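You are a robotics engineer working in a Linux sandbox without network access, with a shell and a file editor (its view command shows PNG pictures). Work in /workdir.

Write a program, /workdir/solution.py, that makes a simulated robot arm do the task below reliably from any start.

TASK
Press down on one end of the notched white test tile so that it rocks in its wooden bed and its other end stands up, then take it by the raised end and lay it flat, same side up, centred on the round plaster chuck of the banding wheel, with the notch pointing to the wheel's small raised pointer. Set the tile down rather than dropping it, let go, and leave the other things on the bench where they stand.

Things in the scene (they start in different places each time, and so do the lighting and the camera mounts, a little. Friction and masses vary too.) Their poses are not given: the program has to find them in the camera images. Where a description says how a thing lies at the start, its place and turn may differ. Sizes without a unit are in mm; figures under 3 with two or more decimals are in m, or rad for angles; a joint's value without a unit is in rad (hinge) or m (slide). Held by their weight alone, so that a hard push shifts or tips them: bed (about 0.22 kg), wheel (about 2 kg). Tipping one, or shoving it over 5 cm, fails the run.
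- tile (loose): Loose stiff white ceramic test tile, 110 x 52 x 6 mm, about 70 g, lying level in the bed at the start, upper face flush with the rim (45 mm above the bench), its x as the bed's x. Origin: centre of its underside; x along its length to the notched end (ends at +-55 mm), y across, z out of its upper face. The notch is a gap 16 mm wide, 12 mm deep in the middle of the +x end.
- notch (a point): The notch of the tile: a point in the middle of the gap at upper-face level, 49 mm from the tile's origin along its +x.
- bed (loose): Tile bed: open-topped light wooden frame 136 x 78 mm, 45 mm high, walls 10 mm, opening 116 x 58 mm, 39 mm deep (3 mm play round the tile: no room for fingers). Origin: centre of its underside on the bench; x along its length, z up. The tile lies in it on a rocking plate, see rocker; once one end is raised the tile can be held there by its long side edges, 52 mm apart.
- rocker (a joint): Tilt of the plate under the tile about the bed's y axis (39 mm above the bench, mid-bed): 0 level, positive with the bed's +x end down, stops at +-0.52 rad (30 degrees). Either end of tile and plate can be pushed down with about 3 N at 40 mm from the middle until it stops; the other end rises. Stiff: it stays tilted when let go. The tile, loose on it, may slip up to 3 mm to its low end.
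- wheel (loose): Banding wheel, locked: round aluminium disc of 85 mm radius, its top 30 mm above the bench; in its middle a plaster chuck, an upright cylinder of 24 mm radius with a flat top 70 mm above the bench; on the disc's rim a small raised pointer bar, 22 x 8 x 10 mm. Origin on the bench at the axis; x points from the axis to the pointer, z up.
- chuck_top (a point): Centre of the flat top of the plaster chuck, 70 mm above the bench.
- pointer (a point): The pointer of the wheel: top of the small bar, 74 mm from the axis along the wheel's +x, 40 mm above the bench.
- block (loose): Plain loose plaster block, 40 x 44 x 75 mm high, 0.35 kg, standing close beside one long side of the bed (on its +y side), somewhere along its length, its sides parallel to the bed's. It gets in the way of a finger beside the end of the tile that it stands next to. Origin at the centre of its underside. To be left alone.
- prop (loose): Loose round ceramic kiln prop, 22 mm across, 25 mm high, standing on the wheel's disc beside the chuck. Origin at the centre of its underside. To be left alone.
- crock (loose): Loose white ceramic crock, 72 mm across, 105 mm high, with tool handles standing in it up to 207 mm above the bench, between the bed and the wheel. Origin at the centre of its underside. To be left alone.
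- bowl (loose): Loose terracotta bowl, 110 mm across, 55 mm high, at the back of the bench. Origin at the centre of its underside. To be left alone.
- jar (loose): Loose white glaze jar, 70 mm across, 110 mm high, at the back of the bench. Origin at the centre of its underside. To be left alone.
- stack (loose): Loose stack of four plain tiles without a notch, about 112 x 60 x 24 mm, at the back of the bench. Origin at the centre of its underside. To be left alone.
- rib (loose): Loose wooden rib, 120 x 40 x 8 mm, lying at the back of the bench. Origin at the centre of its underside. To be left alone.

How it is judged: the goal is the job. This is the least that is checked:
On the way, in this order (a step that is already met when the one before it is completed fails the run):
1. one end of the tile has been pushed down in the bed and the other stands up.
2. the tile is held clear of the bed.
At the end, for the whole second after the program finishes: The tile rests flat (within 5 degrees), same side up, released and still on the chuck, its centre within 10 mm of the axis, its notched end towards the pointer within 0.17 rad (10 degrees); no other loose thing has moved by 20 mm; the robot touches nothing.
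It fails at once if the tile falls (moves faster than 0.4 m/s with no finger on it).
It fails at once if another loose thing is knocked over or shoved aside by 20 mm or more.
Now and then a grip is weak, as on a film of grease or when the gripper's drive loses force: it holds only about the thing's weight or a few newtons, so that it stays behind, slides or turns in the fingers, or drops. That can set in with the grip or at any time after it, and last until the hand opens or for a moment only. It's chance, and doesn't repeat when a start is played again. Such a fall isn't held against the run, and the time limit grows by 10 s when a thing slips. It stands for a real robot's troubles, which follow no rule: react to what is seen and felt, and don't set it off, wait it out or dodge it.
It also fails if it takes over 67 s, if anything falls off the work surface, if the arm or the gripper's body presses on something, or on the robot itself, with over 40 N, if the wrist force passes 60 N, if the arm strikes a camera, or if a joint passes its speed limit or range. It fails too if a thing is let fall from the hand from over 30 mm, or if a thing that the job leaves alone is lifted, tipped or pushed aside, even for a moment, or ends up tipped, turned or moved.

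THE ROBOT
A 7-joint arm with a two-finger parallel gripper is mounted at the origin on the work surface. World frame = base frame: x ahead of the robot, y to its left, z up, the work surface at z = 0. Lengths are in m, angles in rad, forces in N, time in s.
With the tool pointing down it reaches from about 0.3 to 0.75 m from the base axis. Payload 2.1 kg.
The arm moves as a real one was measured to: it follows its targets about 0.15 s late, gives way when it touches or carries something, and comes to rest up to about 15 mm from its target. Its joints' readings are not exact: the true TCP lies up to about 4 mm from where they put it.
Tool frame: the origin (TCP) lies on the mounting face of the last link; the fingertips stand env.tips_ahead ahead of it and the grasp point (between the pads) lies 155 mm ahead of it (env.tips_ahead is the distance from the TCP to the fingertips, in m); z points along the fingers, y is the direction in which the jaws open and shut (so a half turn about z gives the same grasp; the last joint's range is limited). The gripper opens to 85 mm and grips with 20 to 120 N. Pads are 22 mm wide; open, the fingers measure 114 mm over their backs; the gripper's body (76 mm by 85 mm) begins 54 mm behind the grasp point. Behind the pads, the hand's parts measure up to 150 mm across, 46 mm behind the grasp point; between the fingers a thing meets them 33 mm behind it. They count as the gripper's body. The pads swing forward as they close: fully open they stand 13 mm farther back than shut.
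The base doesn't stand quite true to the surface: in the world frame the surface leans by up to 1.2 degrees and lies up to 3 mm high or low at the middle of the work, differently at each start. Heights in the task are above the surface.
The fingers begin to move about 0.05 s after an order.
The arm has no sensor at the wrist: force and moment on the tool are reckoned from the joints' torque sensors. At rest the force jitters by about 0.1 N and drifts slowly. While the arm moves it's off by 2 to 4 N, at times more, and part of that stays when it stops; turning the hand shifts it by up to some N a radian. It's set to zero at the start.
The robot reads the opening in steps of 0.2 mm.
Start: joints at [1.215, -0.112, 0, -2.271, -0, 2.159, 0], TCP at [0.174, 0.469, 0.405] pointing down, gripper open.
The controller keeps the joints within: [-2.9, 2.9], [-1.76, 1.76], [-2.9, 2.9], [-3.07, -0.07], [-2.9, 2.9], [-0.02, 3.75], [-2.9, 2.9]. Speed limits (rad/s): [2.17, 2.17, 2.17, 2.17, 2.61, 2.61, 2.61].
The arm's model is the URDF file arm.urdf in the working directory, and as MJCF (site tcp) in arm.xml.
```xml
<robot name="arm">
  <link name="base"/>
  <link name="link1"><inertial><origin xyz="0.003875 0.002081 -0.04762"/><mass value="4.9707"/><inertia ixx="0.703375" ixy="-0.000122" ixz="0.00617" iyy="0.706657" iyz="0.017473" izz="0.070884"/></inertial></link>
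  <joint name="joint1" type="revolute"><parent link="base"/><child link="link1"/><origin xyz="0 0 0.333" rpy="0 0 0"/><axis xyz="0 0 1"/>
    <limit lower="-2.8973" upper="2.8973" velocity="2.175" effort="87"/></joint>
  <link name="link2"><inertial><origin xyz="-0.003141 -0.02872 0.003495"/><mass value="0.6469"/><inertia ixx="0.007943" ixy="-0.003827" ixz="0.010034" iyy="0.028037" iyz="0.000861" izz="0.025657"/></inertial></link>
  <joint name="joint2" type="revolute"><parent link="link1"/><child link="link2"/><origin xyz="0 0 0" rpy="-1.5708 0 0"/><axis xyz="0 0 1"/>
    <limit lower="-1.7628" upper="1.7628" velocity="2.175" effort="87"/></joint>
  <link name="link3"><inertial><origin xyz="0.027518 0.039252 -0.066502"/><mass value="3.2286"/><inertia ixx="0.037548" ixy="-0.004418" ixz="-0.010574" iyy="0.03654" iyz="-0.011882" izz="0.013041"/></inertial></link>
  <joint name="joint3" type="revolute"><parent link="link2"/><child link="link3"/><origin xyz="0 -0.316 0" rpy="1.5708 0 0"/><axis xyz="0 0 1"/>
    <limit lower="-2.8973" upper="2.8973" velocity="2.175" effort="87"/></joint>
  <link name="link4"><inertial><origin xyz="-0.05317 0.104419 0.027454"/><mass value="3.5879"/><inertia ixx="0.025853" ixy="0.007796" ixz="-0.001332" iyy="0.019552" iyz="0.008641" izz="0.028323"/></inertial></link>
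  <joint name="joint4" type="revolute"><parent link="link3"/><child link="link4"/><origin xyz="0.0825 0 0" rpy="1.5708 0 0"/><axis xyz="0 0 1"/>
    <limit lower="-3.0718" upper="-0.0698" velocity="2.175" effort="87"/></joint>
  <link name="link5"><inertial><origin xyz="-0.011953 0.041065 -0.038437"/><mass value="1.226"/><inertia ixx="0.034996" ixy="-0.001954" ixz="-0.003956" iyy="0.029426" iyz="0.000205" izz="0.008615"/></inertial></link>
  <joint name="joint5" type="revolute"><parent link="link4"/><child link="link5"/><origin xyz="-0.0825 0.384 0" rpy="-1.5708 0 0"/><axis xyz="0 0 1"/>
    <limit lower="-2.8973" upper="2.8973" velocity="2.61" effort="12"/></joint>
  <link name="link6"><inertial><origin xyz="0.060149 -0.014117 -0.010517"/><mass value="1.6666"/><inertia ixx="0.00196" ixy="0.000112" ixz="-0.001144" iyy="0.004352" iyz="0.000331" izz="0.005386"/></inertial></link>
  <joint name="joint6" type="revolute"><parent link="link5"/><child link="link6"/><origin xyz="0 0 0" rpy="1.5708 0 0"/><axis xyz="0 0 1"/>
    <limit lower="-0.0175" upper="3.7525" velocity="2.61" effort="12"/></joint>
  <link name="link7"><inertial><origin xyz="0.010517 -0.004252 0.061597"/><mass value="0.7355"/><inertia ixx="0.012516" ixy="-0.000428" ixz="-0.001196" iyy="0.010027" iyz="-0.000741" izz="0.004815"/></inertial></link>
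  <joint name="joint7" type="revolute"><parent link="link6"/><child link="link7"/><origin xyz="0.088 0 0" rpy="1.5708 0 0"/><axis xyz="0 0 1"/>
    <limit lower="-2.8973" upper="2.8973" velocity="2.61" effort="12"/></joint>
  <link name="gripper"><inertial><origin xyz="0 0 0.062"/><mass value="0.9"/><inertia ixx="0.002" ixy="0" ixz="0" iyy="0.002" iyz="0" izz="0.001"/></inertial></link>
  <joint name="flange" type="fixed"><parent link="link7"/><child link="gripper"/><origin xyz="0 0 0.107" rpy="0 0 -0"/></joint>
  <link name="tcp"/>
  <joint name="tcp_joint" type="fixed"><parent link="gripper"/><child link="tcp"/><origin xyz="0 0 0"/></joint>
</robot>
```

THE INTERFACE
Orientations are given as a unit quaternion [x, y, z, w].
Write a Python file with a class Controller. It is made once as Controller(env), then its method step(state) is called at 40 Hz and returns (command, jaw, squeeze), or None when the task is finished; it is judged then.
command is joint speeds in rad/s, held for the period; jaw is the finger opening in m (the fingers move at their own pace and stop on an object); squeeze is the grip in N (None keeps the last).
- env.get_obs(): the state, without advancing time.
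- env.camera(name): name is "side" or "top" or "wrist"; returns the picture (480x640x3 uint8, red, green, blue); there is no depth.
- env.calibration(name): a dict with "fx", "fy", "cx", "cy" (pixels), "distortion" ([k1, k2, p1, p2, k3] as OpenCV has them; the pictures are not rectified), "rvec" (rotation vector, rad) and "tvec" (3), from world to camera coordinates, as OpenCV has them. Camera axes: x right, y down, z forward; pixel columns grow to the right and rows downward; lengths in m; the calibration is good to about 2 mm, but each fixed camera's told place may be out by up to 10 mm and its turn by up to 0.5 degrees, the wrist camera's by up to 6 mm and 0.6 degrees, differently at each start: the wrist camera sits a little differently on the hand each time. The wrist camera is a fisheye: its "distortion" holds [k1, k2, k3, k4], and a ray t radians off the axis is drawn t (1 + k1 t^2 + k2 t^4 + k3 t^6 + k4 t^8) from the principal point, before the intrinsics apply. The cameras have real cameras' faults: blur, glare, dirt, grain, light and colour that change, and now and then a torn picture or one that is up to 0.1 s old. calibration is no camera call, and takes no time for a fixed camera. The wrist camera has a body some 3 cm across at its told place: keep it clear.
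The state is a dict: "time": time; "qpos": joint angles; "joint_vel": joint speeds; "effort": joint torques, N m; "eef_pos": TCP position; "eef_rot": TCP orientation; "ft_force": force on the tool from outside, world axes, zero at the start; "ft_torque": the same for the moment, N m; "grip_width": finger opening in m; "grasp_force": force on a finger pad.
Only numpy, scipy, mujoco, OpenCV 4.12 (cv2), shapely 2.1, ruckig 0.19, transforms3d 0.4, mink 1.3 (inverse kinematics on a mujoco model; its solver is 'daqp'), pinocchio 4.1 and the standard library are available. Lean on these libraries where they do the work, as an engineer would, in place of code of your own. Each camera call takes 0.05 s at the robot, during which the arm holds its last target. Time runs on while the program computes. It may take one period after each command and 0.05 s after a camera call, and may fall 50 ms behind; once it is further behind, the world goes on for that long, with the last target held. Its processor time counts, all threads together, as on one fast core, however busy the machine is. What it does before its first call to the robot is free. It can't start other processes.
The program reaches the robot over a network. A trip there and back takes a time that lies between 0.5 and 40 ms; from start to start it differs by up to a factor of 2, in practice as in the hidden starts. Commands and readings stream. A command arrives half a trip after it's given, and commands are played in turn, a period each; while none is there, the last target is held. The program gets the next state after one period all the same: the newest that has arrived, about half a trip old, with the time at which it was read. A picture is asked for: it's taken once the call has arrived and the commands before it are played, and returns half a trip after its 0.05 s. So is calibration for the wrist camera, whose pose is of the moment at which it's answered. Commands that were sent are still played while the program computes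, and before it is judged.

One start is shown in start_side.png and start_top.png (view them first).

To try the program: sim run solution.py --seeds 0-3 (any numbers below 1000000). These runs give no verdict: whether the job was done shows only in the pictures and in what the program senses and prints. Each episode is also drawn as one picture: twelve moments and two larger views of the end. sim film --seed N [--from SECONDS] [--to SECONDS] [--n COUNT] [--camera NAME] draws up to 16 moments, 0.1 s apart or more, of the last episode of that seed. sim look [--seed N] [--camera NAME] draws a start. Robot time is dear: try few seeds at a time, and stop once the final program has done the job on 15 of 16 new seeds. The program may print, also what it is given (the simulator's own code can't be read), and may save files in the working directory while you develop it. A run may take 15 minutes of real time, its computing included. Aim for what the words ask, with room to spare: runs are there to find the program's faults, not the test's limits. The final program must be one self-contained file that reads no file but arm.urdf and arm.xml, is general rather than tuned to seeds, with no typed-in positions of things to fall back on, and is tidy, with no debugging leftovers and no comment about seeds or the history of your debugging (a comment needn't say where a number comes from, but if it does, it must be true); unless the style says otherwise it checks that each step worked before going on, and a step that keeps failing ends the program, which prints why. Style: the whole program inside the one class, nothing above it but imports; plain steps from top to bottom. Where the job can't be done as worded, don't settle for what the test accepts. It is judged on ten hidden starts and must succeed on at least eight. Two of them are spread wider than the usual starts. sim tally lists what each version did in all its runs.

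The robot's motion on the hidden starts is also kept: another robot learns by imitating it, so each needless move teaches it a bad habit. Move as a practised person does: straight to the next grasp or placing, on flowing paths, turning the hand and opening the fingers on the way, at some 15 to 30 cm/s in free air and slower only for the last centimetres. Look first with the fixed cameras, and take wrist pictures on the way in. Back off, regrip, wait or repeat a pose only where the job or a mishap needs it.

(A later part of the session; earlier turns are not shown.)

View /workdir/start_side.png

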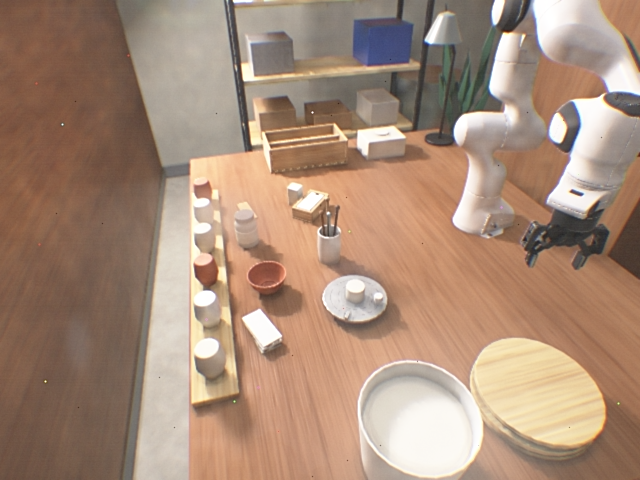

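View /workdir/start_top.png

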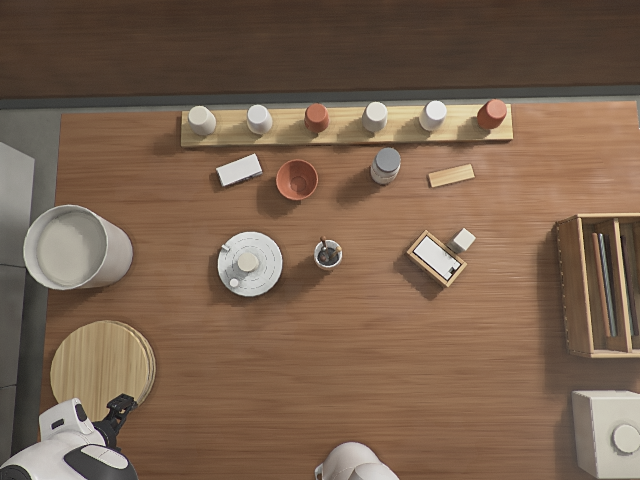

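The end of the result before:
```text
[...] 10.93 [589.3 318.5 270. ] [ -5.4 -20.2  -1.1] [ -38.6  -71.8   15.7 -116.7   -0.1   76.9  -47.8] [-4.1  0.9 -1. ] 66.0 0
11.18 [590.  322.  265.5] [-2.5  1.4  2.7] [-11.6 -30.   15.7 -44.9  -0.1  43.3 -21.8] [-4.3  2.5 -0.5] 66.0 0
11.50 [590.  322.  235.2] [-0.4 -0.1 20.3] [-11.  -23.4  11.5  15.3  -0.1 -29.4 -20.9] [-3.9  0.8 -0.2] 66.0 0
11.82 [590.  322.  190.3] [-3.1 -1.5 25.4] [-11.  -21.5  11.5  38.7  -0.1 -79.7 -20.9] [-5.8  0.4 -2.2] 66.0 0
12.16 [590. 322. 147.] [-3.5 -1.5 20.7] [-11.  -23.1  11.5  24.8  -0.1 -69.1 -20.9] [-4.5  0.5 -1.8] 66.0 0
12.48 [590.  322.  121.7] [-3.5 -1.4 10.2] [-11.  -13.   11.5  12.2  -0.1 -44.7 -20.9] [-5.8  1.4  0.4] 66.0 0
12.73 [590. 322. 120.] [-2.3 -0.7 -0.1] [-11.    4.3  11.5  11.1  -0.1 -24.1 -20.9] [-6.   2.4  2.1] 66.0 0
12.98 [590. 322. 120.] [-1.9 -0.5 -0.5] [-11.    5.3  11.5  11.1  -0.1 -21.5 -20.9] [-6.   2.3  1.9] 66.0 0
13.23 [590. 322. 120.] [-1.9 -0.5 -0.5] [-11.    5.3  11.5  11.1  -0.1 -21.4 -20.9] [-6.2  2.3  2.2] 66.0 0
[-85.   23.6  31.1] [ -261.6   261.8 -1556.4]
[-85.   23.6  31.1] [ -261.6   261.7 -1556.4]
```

```bash
cd /workdir; cat > dev/an2.py <<'E'
import pickle,numpy as np,mujoco
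np.set_printoptions(precision=4,suppress=True,linewidth=200)
m=mujoco.MjModel.from_xml_path('arm.xml');dd=mujoco.MjData(m)
for k in range(2):
    d=pickle.load(open(f'data/e{k}.pkl','rb'));L=d['log']
    t=np.array([l['time'] for l in L]);q=np.array([l['qpos'] for l in L]);v=np.array([l['joint_vel'] for l in L]);r=np.array([l['ref'] for l in L])
    ok=np.ones(len(t),bool)
    for i in np.where(np.diff(t)>.04)[0]: ok[max(i-1,0):i+6]=False
    e=np.roll(r,2,0)-q; ok[:3]=False; a=np.gradient(v,t,axis=0)
    for j in (0,1,2,3,5,6):
        s=ok&(abs(v[:,j])>.02)
        if s.sum()<10: continue
        A=np.c_[v[s,j],np.sign(v[s,j]),a[s,j],np.ones(s.sum())];c=np.linalg.lstsq(A,e[s,j],rcond=None)[0];print(j+1,c,np.std(A@c-e[s,j]).round(4),s.sum())
    print(np.diff(t)[55:70]); print(v[55:70,0]); print(np.array([l['ft_force'][2] for l in L[100:190]]).round(1))
E
python dev/an2.py
python - <<'E'
import pickle,numpy as np,cv2
from scipy.spatial.transform import Rotation as Rot
out=[]
for k in range(2):
    d=pickle.load(open(f'data/e{k}.pkl','rb'));P=[p for p in d['pics'] if p['n']=='wrist']
    c=d['cal']['wrist'];o=d['cal']['obs'];Rc=Rot.from_rotvec(c['rvec']).as_matrix();Re=Rot.from_quat(o['eef_rot']).as_matrix()
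    R=Rc@Re;t=Rc@o['eef_pos']+c['tvec']
    def pr(X):
        Q=X@R.T+t;r=np.hypot(Q[:,0],Q[:,1]);th=np.arctan2(r,Q[:,2]);return Q[:,:2]*(th*(1-.012*th**2)/r)[:,None]*[419.3,419]+[319.5,239.5]
    row=[]
    for i in (0,7,9):
        im=P[i]['im'][...,::-1];w=P[i]['obs']['grip_width'];im=cv2.resize(np.uint8(255*(im[290:450,180:600]/255)**.6),None,fx=3,fy=3,interpolation=cv2.INTER_CUBIC)
        tip=.1162+np.sqrt(.0575**2-(w/2-.0057)**2)
        for s in(-1,1):
            X=np.array([[x,s*(w/2+y),tip-z] for x in(-.011,.011) for y in(0,.0075) for z in(0,.0375)])
            for u in pr(X): cv2.circle(im,tuple(np.int32((u-[180,290])*3+1)),2,(0,0,255),-1)
        row.append(im)
    out.append(np.vstack(row))
cv2.imwrite('pics/f.png',np.hstack(out))
E
```

View /workdir/pics/f.png

```text
1 [ 0.1355  0.006   0.0094 -0.003 ] 0.0052 202
2 [0.169  0.0128 0.0225 0.0003] 0.0115 224
3 [-0.2866  0.0107  0.0088  0.0086] 0.003 31
4 [0.1948 0.0186 0.0098 0.0007] 0.0115 210
6 [ 0.1334  0.0369  0.0107 -0.0087] 0.0072 151
7 [0.1483 0.0231 0.011  0.0112] 0.008 173
[0.025  0.025  0.025  0.025  0.025  0.0916 0.025  0.025  0.025  0.025  0.025  0.025  0.025  0.025  0.025 ]
[-0.437  -0.4345 -0.4303 -0.4267 -0.422  -0.4186 -0.3988 -0.369  -0.3149 -0.2561 -0.2122 -0.1897 -0.1879 -0.2025 -0.2243]
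[-0.  -0.4 -0.6 -1.2 -1.1 -1.1 -1.  -1.1 -1.1 -0.7 -1.   0.1 -0.3 -0.2 -0.8 -0.2 -0.4  0.3  0.9  0.9  0.6 -1.1 -2.1 -2.6 -2.8 -2.5 -2.5 -1.2 -0.7 -0.4  0.3 -0.4 -1.4 -1.3 -1.8 -1.3 -0.7 -0.7 -0.3
 -0.  -0.2 -0.6 -1.8 -2.9 -2.8 -3.1 -2.7 -2.8 -2.4 -2.  -1.7 -1.7 -1.6 -1.7 -1.6 -1.6 -1.4 -1.3 -0.7 -1.  -1.2 -1.1 -1.3 -1.2 -1.  -1.2 -1.2 -1.3 -1.2 -1.2 -1.3 -1.2 -1.2 -1.3 -1.1 -1.  -1.1 -1.2
 -1.2 -1.2 -1.  -1.1 -1.2 -1.3 -1.  -0.9 -1.1 -1.1 -1.3 -0.9]
1 [ 0.1452  0.0131  0.0093 -0.0027] 0.007 160
2 [0.1979 0.0096 0.0239 0.0008] 0.0113 233
3 [-0.1454  0.0029  0.0257  0.01  ] 0.0088 56
4 [0.1821 0.0199 0.0149 0.0041] 0.0133 219
6 [ 0.1373  0.0355  0.0115 -0.0139] 0.0117 149
7 [0.1301 0.008  0.008  0.0224] 0.0057 118
[0.025 0.025 0.025 0.025 0.025 0.1   0.025 0.025 0.025 0.025 0.025 0.025 0.025 0.025 0.025]
[-1.1567 -1.1581 -1.1546 -1.1504 -1.1351 -1.1252 -1.0409 -0.9528 -0.7954 -0.6105 -0.4887 -0.4319 -0.4417 -0.4909 -0.557 ]
[ 0.5  0.1  0.7  0.4  0.9  0.3  0.3  0.3  0.4  0.6  0.7  1.5  0.5  0.6  0.5  0.8  1.3  1.8  1.   1.   0.2  0.  -0.3 -2.2 -2.8 -2.2 -2.4 -1.5 -1.5 -0.7 -0.4  0.7 -0.4 -1.1 -2.  -1.7 -1.9 -1.  -0.7
 -0.3 -0.2 -0.3 -1.1 -1.9 -2.3 -1.7 -1.6 -1.7 -1.4 -1.  -1.6 -1.5 -1.5 -1.4 -1.2 -1.1 -1.2 -1.1 -1.2 -0.5 -0.6 -0.7 -0.6 -0.7 -0.5 -0.4 -0.6 -0.5 -0.5 -0.6 -0.6 -0.5 -0.6 -0.8 -0.4 -0.4 -0.5 -0.6
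 -0.5 -0.6 -0.3 -0.6 -0.4 -0.6 -0.7 -0.5 -0.6 -0.6 -0.5 -0.5]
```

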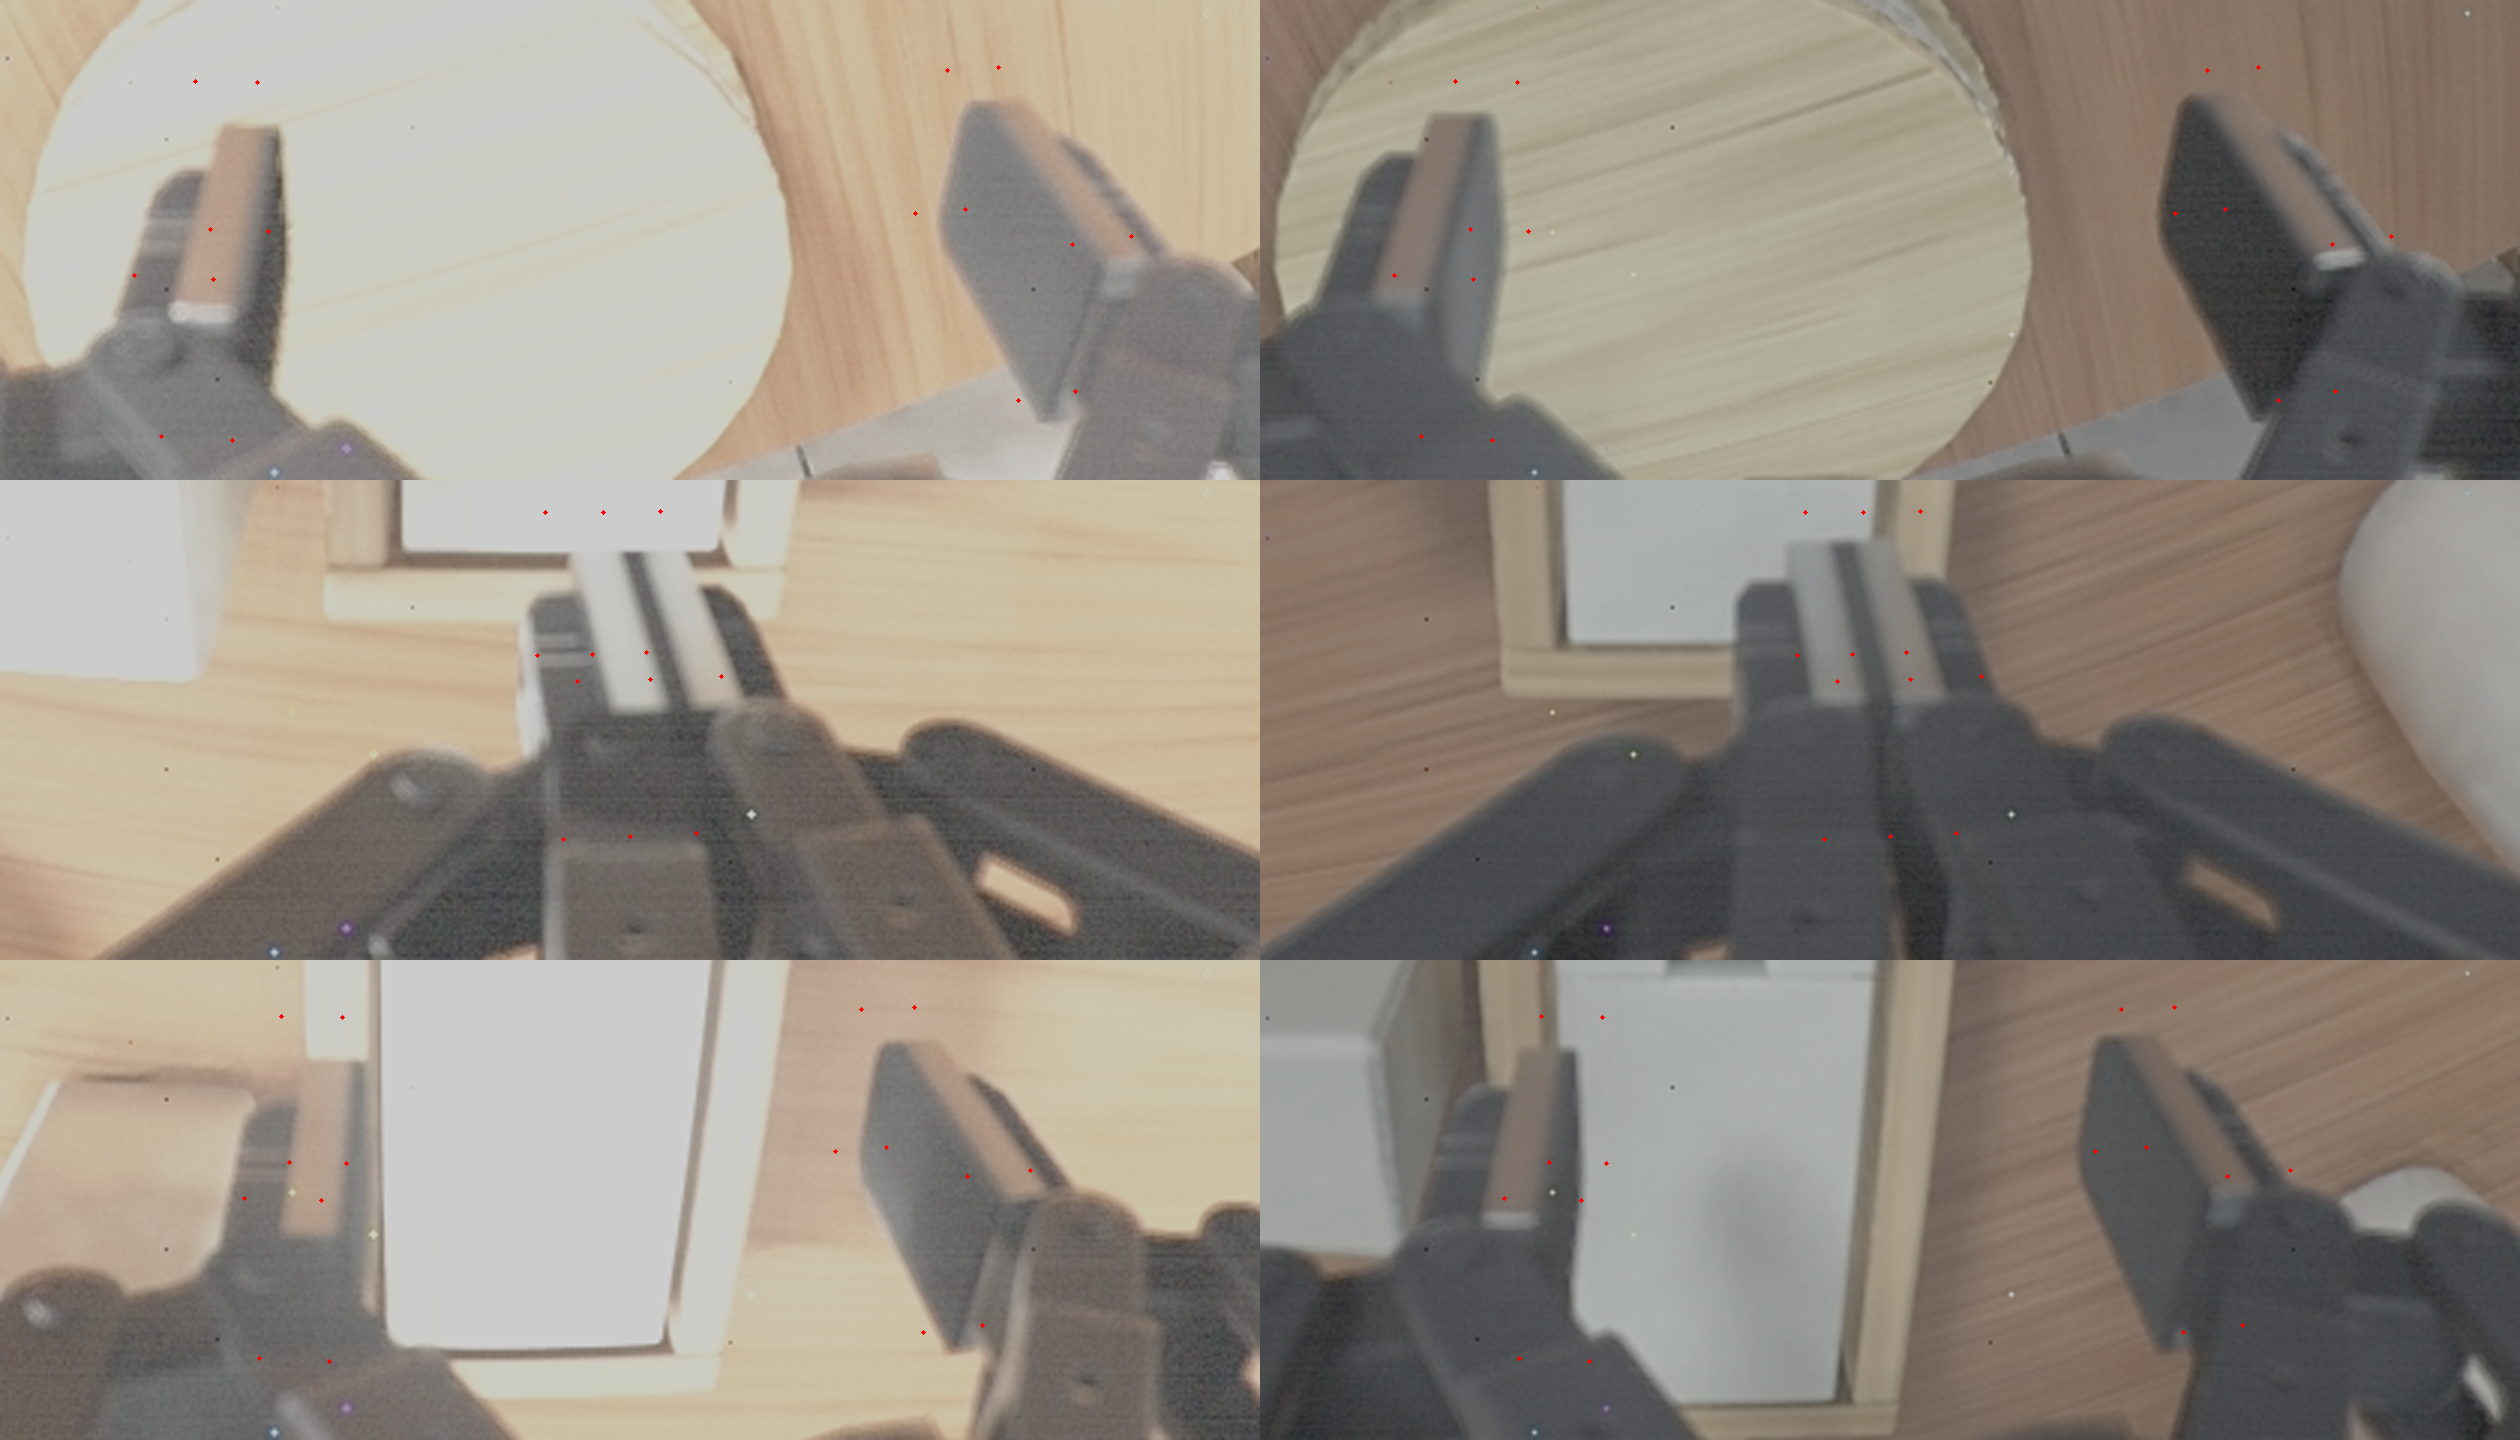

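```bash
cd /workdir; for s in $(seq 0 39); do f=$(sim look --seed $s --camera wrist | awk '{print $2}'); mv $f data/wrist_$s.png; done
cat > dev/vis.py <<'E'
import cv2, numpy as np
from scipy.spatial.transform import Rotation
from types import SimpleNamespace
class V:
    @staticmethod
    def frame(x=0., y=0., z=0., yaw=0., pitch=0., roll=0.):
        T = np.eye(4)
        T[:3, :3] = Rotation.from_euler("ZYX", [yaw, pitch, roll]).as_matrix()
        T[:3, 3] = x, y, z
        return T
    @staticmethod
    def apply(T, points):
        return points @ T[:3, :3].T + T[:3, 3]
    def project(self, view, points):
        p = self.apply(view.pose, points)
        k = view.lens["distortion"]
        r = np.hypot(p[..., 0], p[..., 1]) + 1e-12
        if len(k) == 4:
            t = np.arctan2(r, p[..., 2])
            u = p[..., :2] * (t * np.polyval([*k[::-1], 1], t * t) / r)[..., None]
        else:
            u = p[..., :2]/p[...,2:]
        return u * [view.lens["fx"], view.lens["fy"]] + [view.lens["cx"], view.lens["cy"]]
    @staticmethod
    def sample(image, pixels):
        return cv2.remap(image, pixels.astype(np.float32), None, cv2.INTER_LINEAR, borderMode=cv2.BORDER_REPLICATE)
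    @staticmethod
    def polyline(corners, step=.004):
        out=[]
        for a,b in zip(corners[:-1],corners[1:]):
            a,b=np.array(a,float),np.array(b,float);L=np.linalg.norm(b-a);n=max(int(L/step),1)
            p=a+(b-a)*((np.arange(n)+.5)/n)[:,None]; out.append(np.stack([p,p+(b-a)/L*1e-3],1))
        return np.concatenate(out)
    def fit(self, view, image, edges, place, spread, reaches, hidden=None):
        spread=np.array(spread);x=np.zeros(len(spread))
        for reach in reaches:
            pts=self.project(view,self.apply(place(x),edges)); at=pts[:,0]; t=pts[:,1]-at
            n=np.c_[t[:,1],-t[:,0]]/np.linalg.norm(t,axis=1)[:,None]
            offs=np.arange(-reach-1,reach+1.01,.5)
            prof=self.sample(image,at[:,None]+n[:,None]*offs[:,None])
            g=prof[:,4:]-prof[:,:-4]; offs=offs[2:-2]
            best=np.argmax(g*np.exp(-.5*(offs/reach)**2),1).clip(1,len(offs)-2);i=np.arange(len(g))
            a,b,c=g[i,best-1],g[i,best],g[i,best+1]
            d=offs[best]+.5*np.clip(.5*(a-c)/np.minimum(a-2*b+c,-1e-6),-1,1)
            w=np.clip(b/max(np.percentile(b,70)*.5,2),0,1)**2*((at>3)&(at<[636,476])).all(1)
            if hidden is not None: w=w*~hidden(at)
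            J=np.stack([((self.project(view,self.apply(place(x+e*1e-4),edges[:,0]))-at)*n).sum(1)*1e4 for e in np.eye(len(x))],1)
            dx=np.zeros(len(x))
            for sc in (reach,reach/2,reach/4,max(reach/8,.6)):
                W=w/(1+((d-J@dx)/sc)**2)**2/4
                dx=np.linalg.solve(J.T@(J*W[:,None])+np.diag(spread**-2),J.T@(W*d)-x/spread**2)
            x=x+dx
        r=d-J@dx
        self.dbg=(at,n,d,w)
        return x,np.mean((abs(r)<1.5)&(w>.2))
E
cat > dev/t1.py <<'E'
import sys;sys.path.insert(0,'dev')
from vis import *
import pickle,time
np.set_printoptions(precision=1,suppress=True,linewidth=200)
v=V();d=pickle.load(open('data/e0.pkl','rb'))
c=d['cal']['wrist'];o=d['cal']['obs']
def T(R,t):
    M=np.eye(4);M[:3,:3]=R;M[:3,3]=t;return M
tcp=lambda o:T(Rotation.from_quat(o['eef_rot']).as_matrix(),o['eef_pos'])
EYE=T(Rotation.from_rotvec(c['rvec']).as_matrix(),c['tvec'])@tcp(o)
def fingers(im,w=.0853):
    tip=.1162+np.sqrt(.0575**2-(w/2-.0057)**2);h=w/2
    E=np.concatenate([v.polyline([(-.011,h+.007,tip-.008),(-.011,h+.007,tip),(-.011,h,tip),(.011,h,tip),(.011,h,tip-.025)],.0015),
      v.polyline([(.011,-h,tip-.03),(.011,-h,tip),(-.011,-h,tip),(-.011,-h-.007,tip),(-.011,-h-.007,tip-.008)],.0015)])
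    view=SimpleNamespace(pose=EYE,lens=c)
    g=cv2.GaussianBlur(np.log(im[...,0].astype(np.float32)+20)*100,(0,0),1)
    g=cv2.GaussianBlur(im[...,0].astype(np.float32),(0,0),1)
    G=np.stack(np.meshgrid(*[np.arange(-.008,.0081,.001)]*2,[-.005,0,.005]),-1).reshape(-1,3)
    p=v.project(view,E[None,::2]+G[:,None,None]);t=p[:,:,1]-p[:,:,0];n=t[...,::-1]*[1,-1]/np.linalg.norm(t,axis=-1)[...,None]
    s=v.sample(g,p[:,:,0]+2*n)-v.sample(g,p[:,:,0]-2*n);s=(np.sign(s)*np.sqrt(abs(s))).sum(1);x0=G[s.argmax()]
    x,q=v.fit(view,g,E,lambda x:v.frame(*(x0+x)),[.005]*3,(5,3,2))
    return x0+x,q,v.project(view,E[:,0]+x0+x)
if __name__=='__main__':
    X=[];O=[]
    for s in range(40):
        im=cv2.imread(f'data/wrist_{s}.png');x,q,p=fingers(im[...,::-1]);print(s,x*1e3,round(q,2));X.append(x)
        for u in p: im[int(round(u[1])),int(round(u[0]))]=(0,0,255)
        O.append(im[290:440,190:590])
    print(np.mean(X,0)*1e3,np.std(X,0)*1e3)
    cv2.imwrite('pics/f.png',np.vstack([np.hstack(O[i:i+4]) for i in range(0,40,4)]))
E
python dev/t1.py
```

View /workdir/pics/f.png

```text
0 [ 2.1 -2.7 -2.1] 0.79
1 [ 2.3  2.9 -0.5] 0.82
2 [ 4.8 -1.7  0.9] 0.82
3 [-0.6 -1.1 -2.3] 0.9
4 [-1.5 -1.   5.3] 0.83
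5 [-4.1 -2.3  2.9] 0.85
6 [-0.4 -2.8 -3.9] 0.87
7 [-0.4  0.7 -1.2] 0.82
8 [ 1.8  1.3 -1.6] 0.63
9 [-0.  -3.3 -0.7] 0.79
10 [3.3 2.9 2.4] 0.9
11 [ 4.8 -2.4  1.7] 0.82
12 [-1.9 -0.6 -2.7] 0.82
13 [ 0.  -3.8 -2.3] 0.79
14 [ 2.5 -2.2 -0.3] 0.78
15 [-1.6  4.6 -3.4] 0.84
16 [ 3.1  0.  -2.9] 0.87
17 [-3.5  0.3 -3.6] 0.87
18 [ 4.6 -1.7 -3.6] 0.66
19 [2.1 2.3 0.5] 0.9
20 [-0.6 -1.1 -2.2] 0.87
21 [-2.1 -1.  -1.1] 0.78
22 [ 2.  -1.9  0.5] 0.8
23 [ 0.7 -1.1 -5.2] 0.8
24 [-5.3  3.9  2.4] 0.8
25 [ 2.1  2.8 -0.1] 0.85
26 [ 4.8  0.4 -1. ] 0.85
27 [-0.4 -4.4  2. ] 0.85
28 [-1.9  1.5  2.7] 0.98
29 [ 2.7 -1.6 -3.2] 0.91
30 [ 3.5 -1.1  2.2] 0.94
31 [-2.5 -5.1 -0.2] 0.85
32 [-0.4  0.  -1.9] 0.88
33 [-5.2 -0.8  1.6] 0.84
34 [ 3.2  1.6 -1.2] 0.85
35 [ 3.1 -2.   4.5] 0.78
36 [-0.5 -3.1  2.3] 0.93
37 [1.3 0.9 3.2] 0.84
38 [ 3.2 -2.  -2.8] 0.99
39 [-2.6 -3.4  0.7] 0.82
[ 0.6 -0.7 -0.4] [2.7 2.3 2.5]
```

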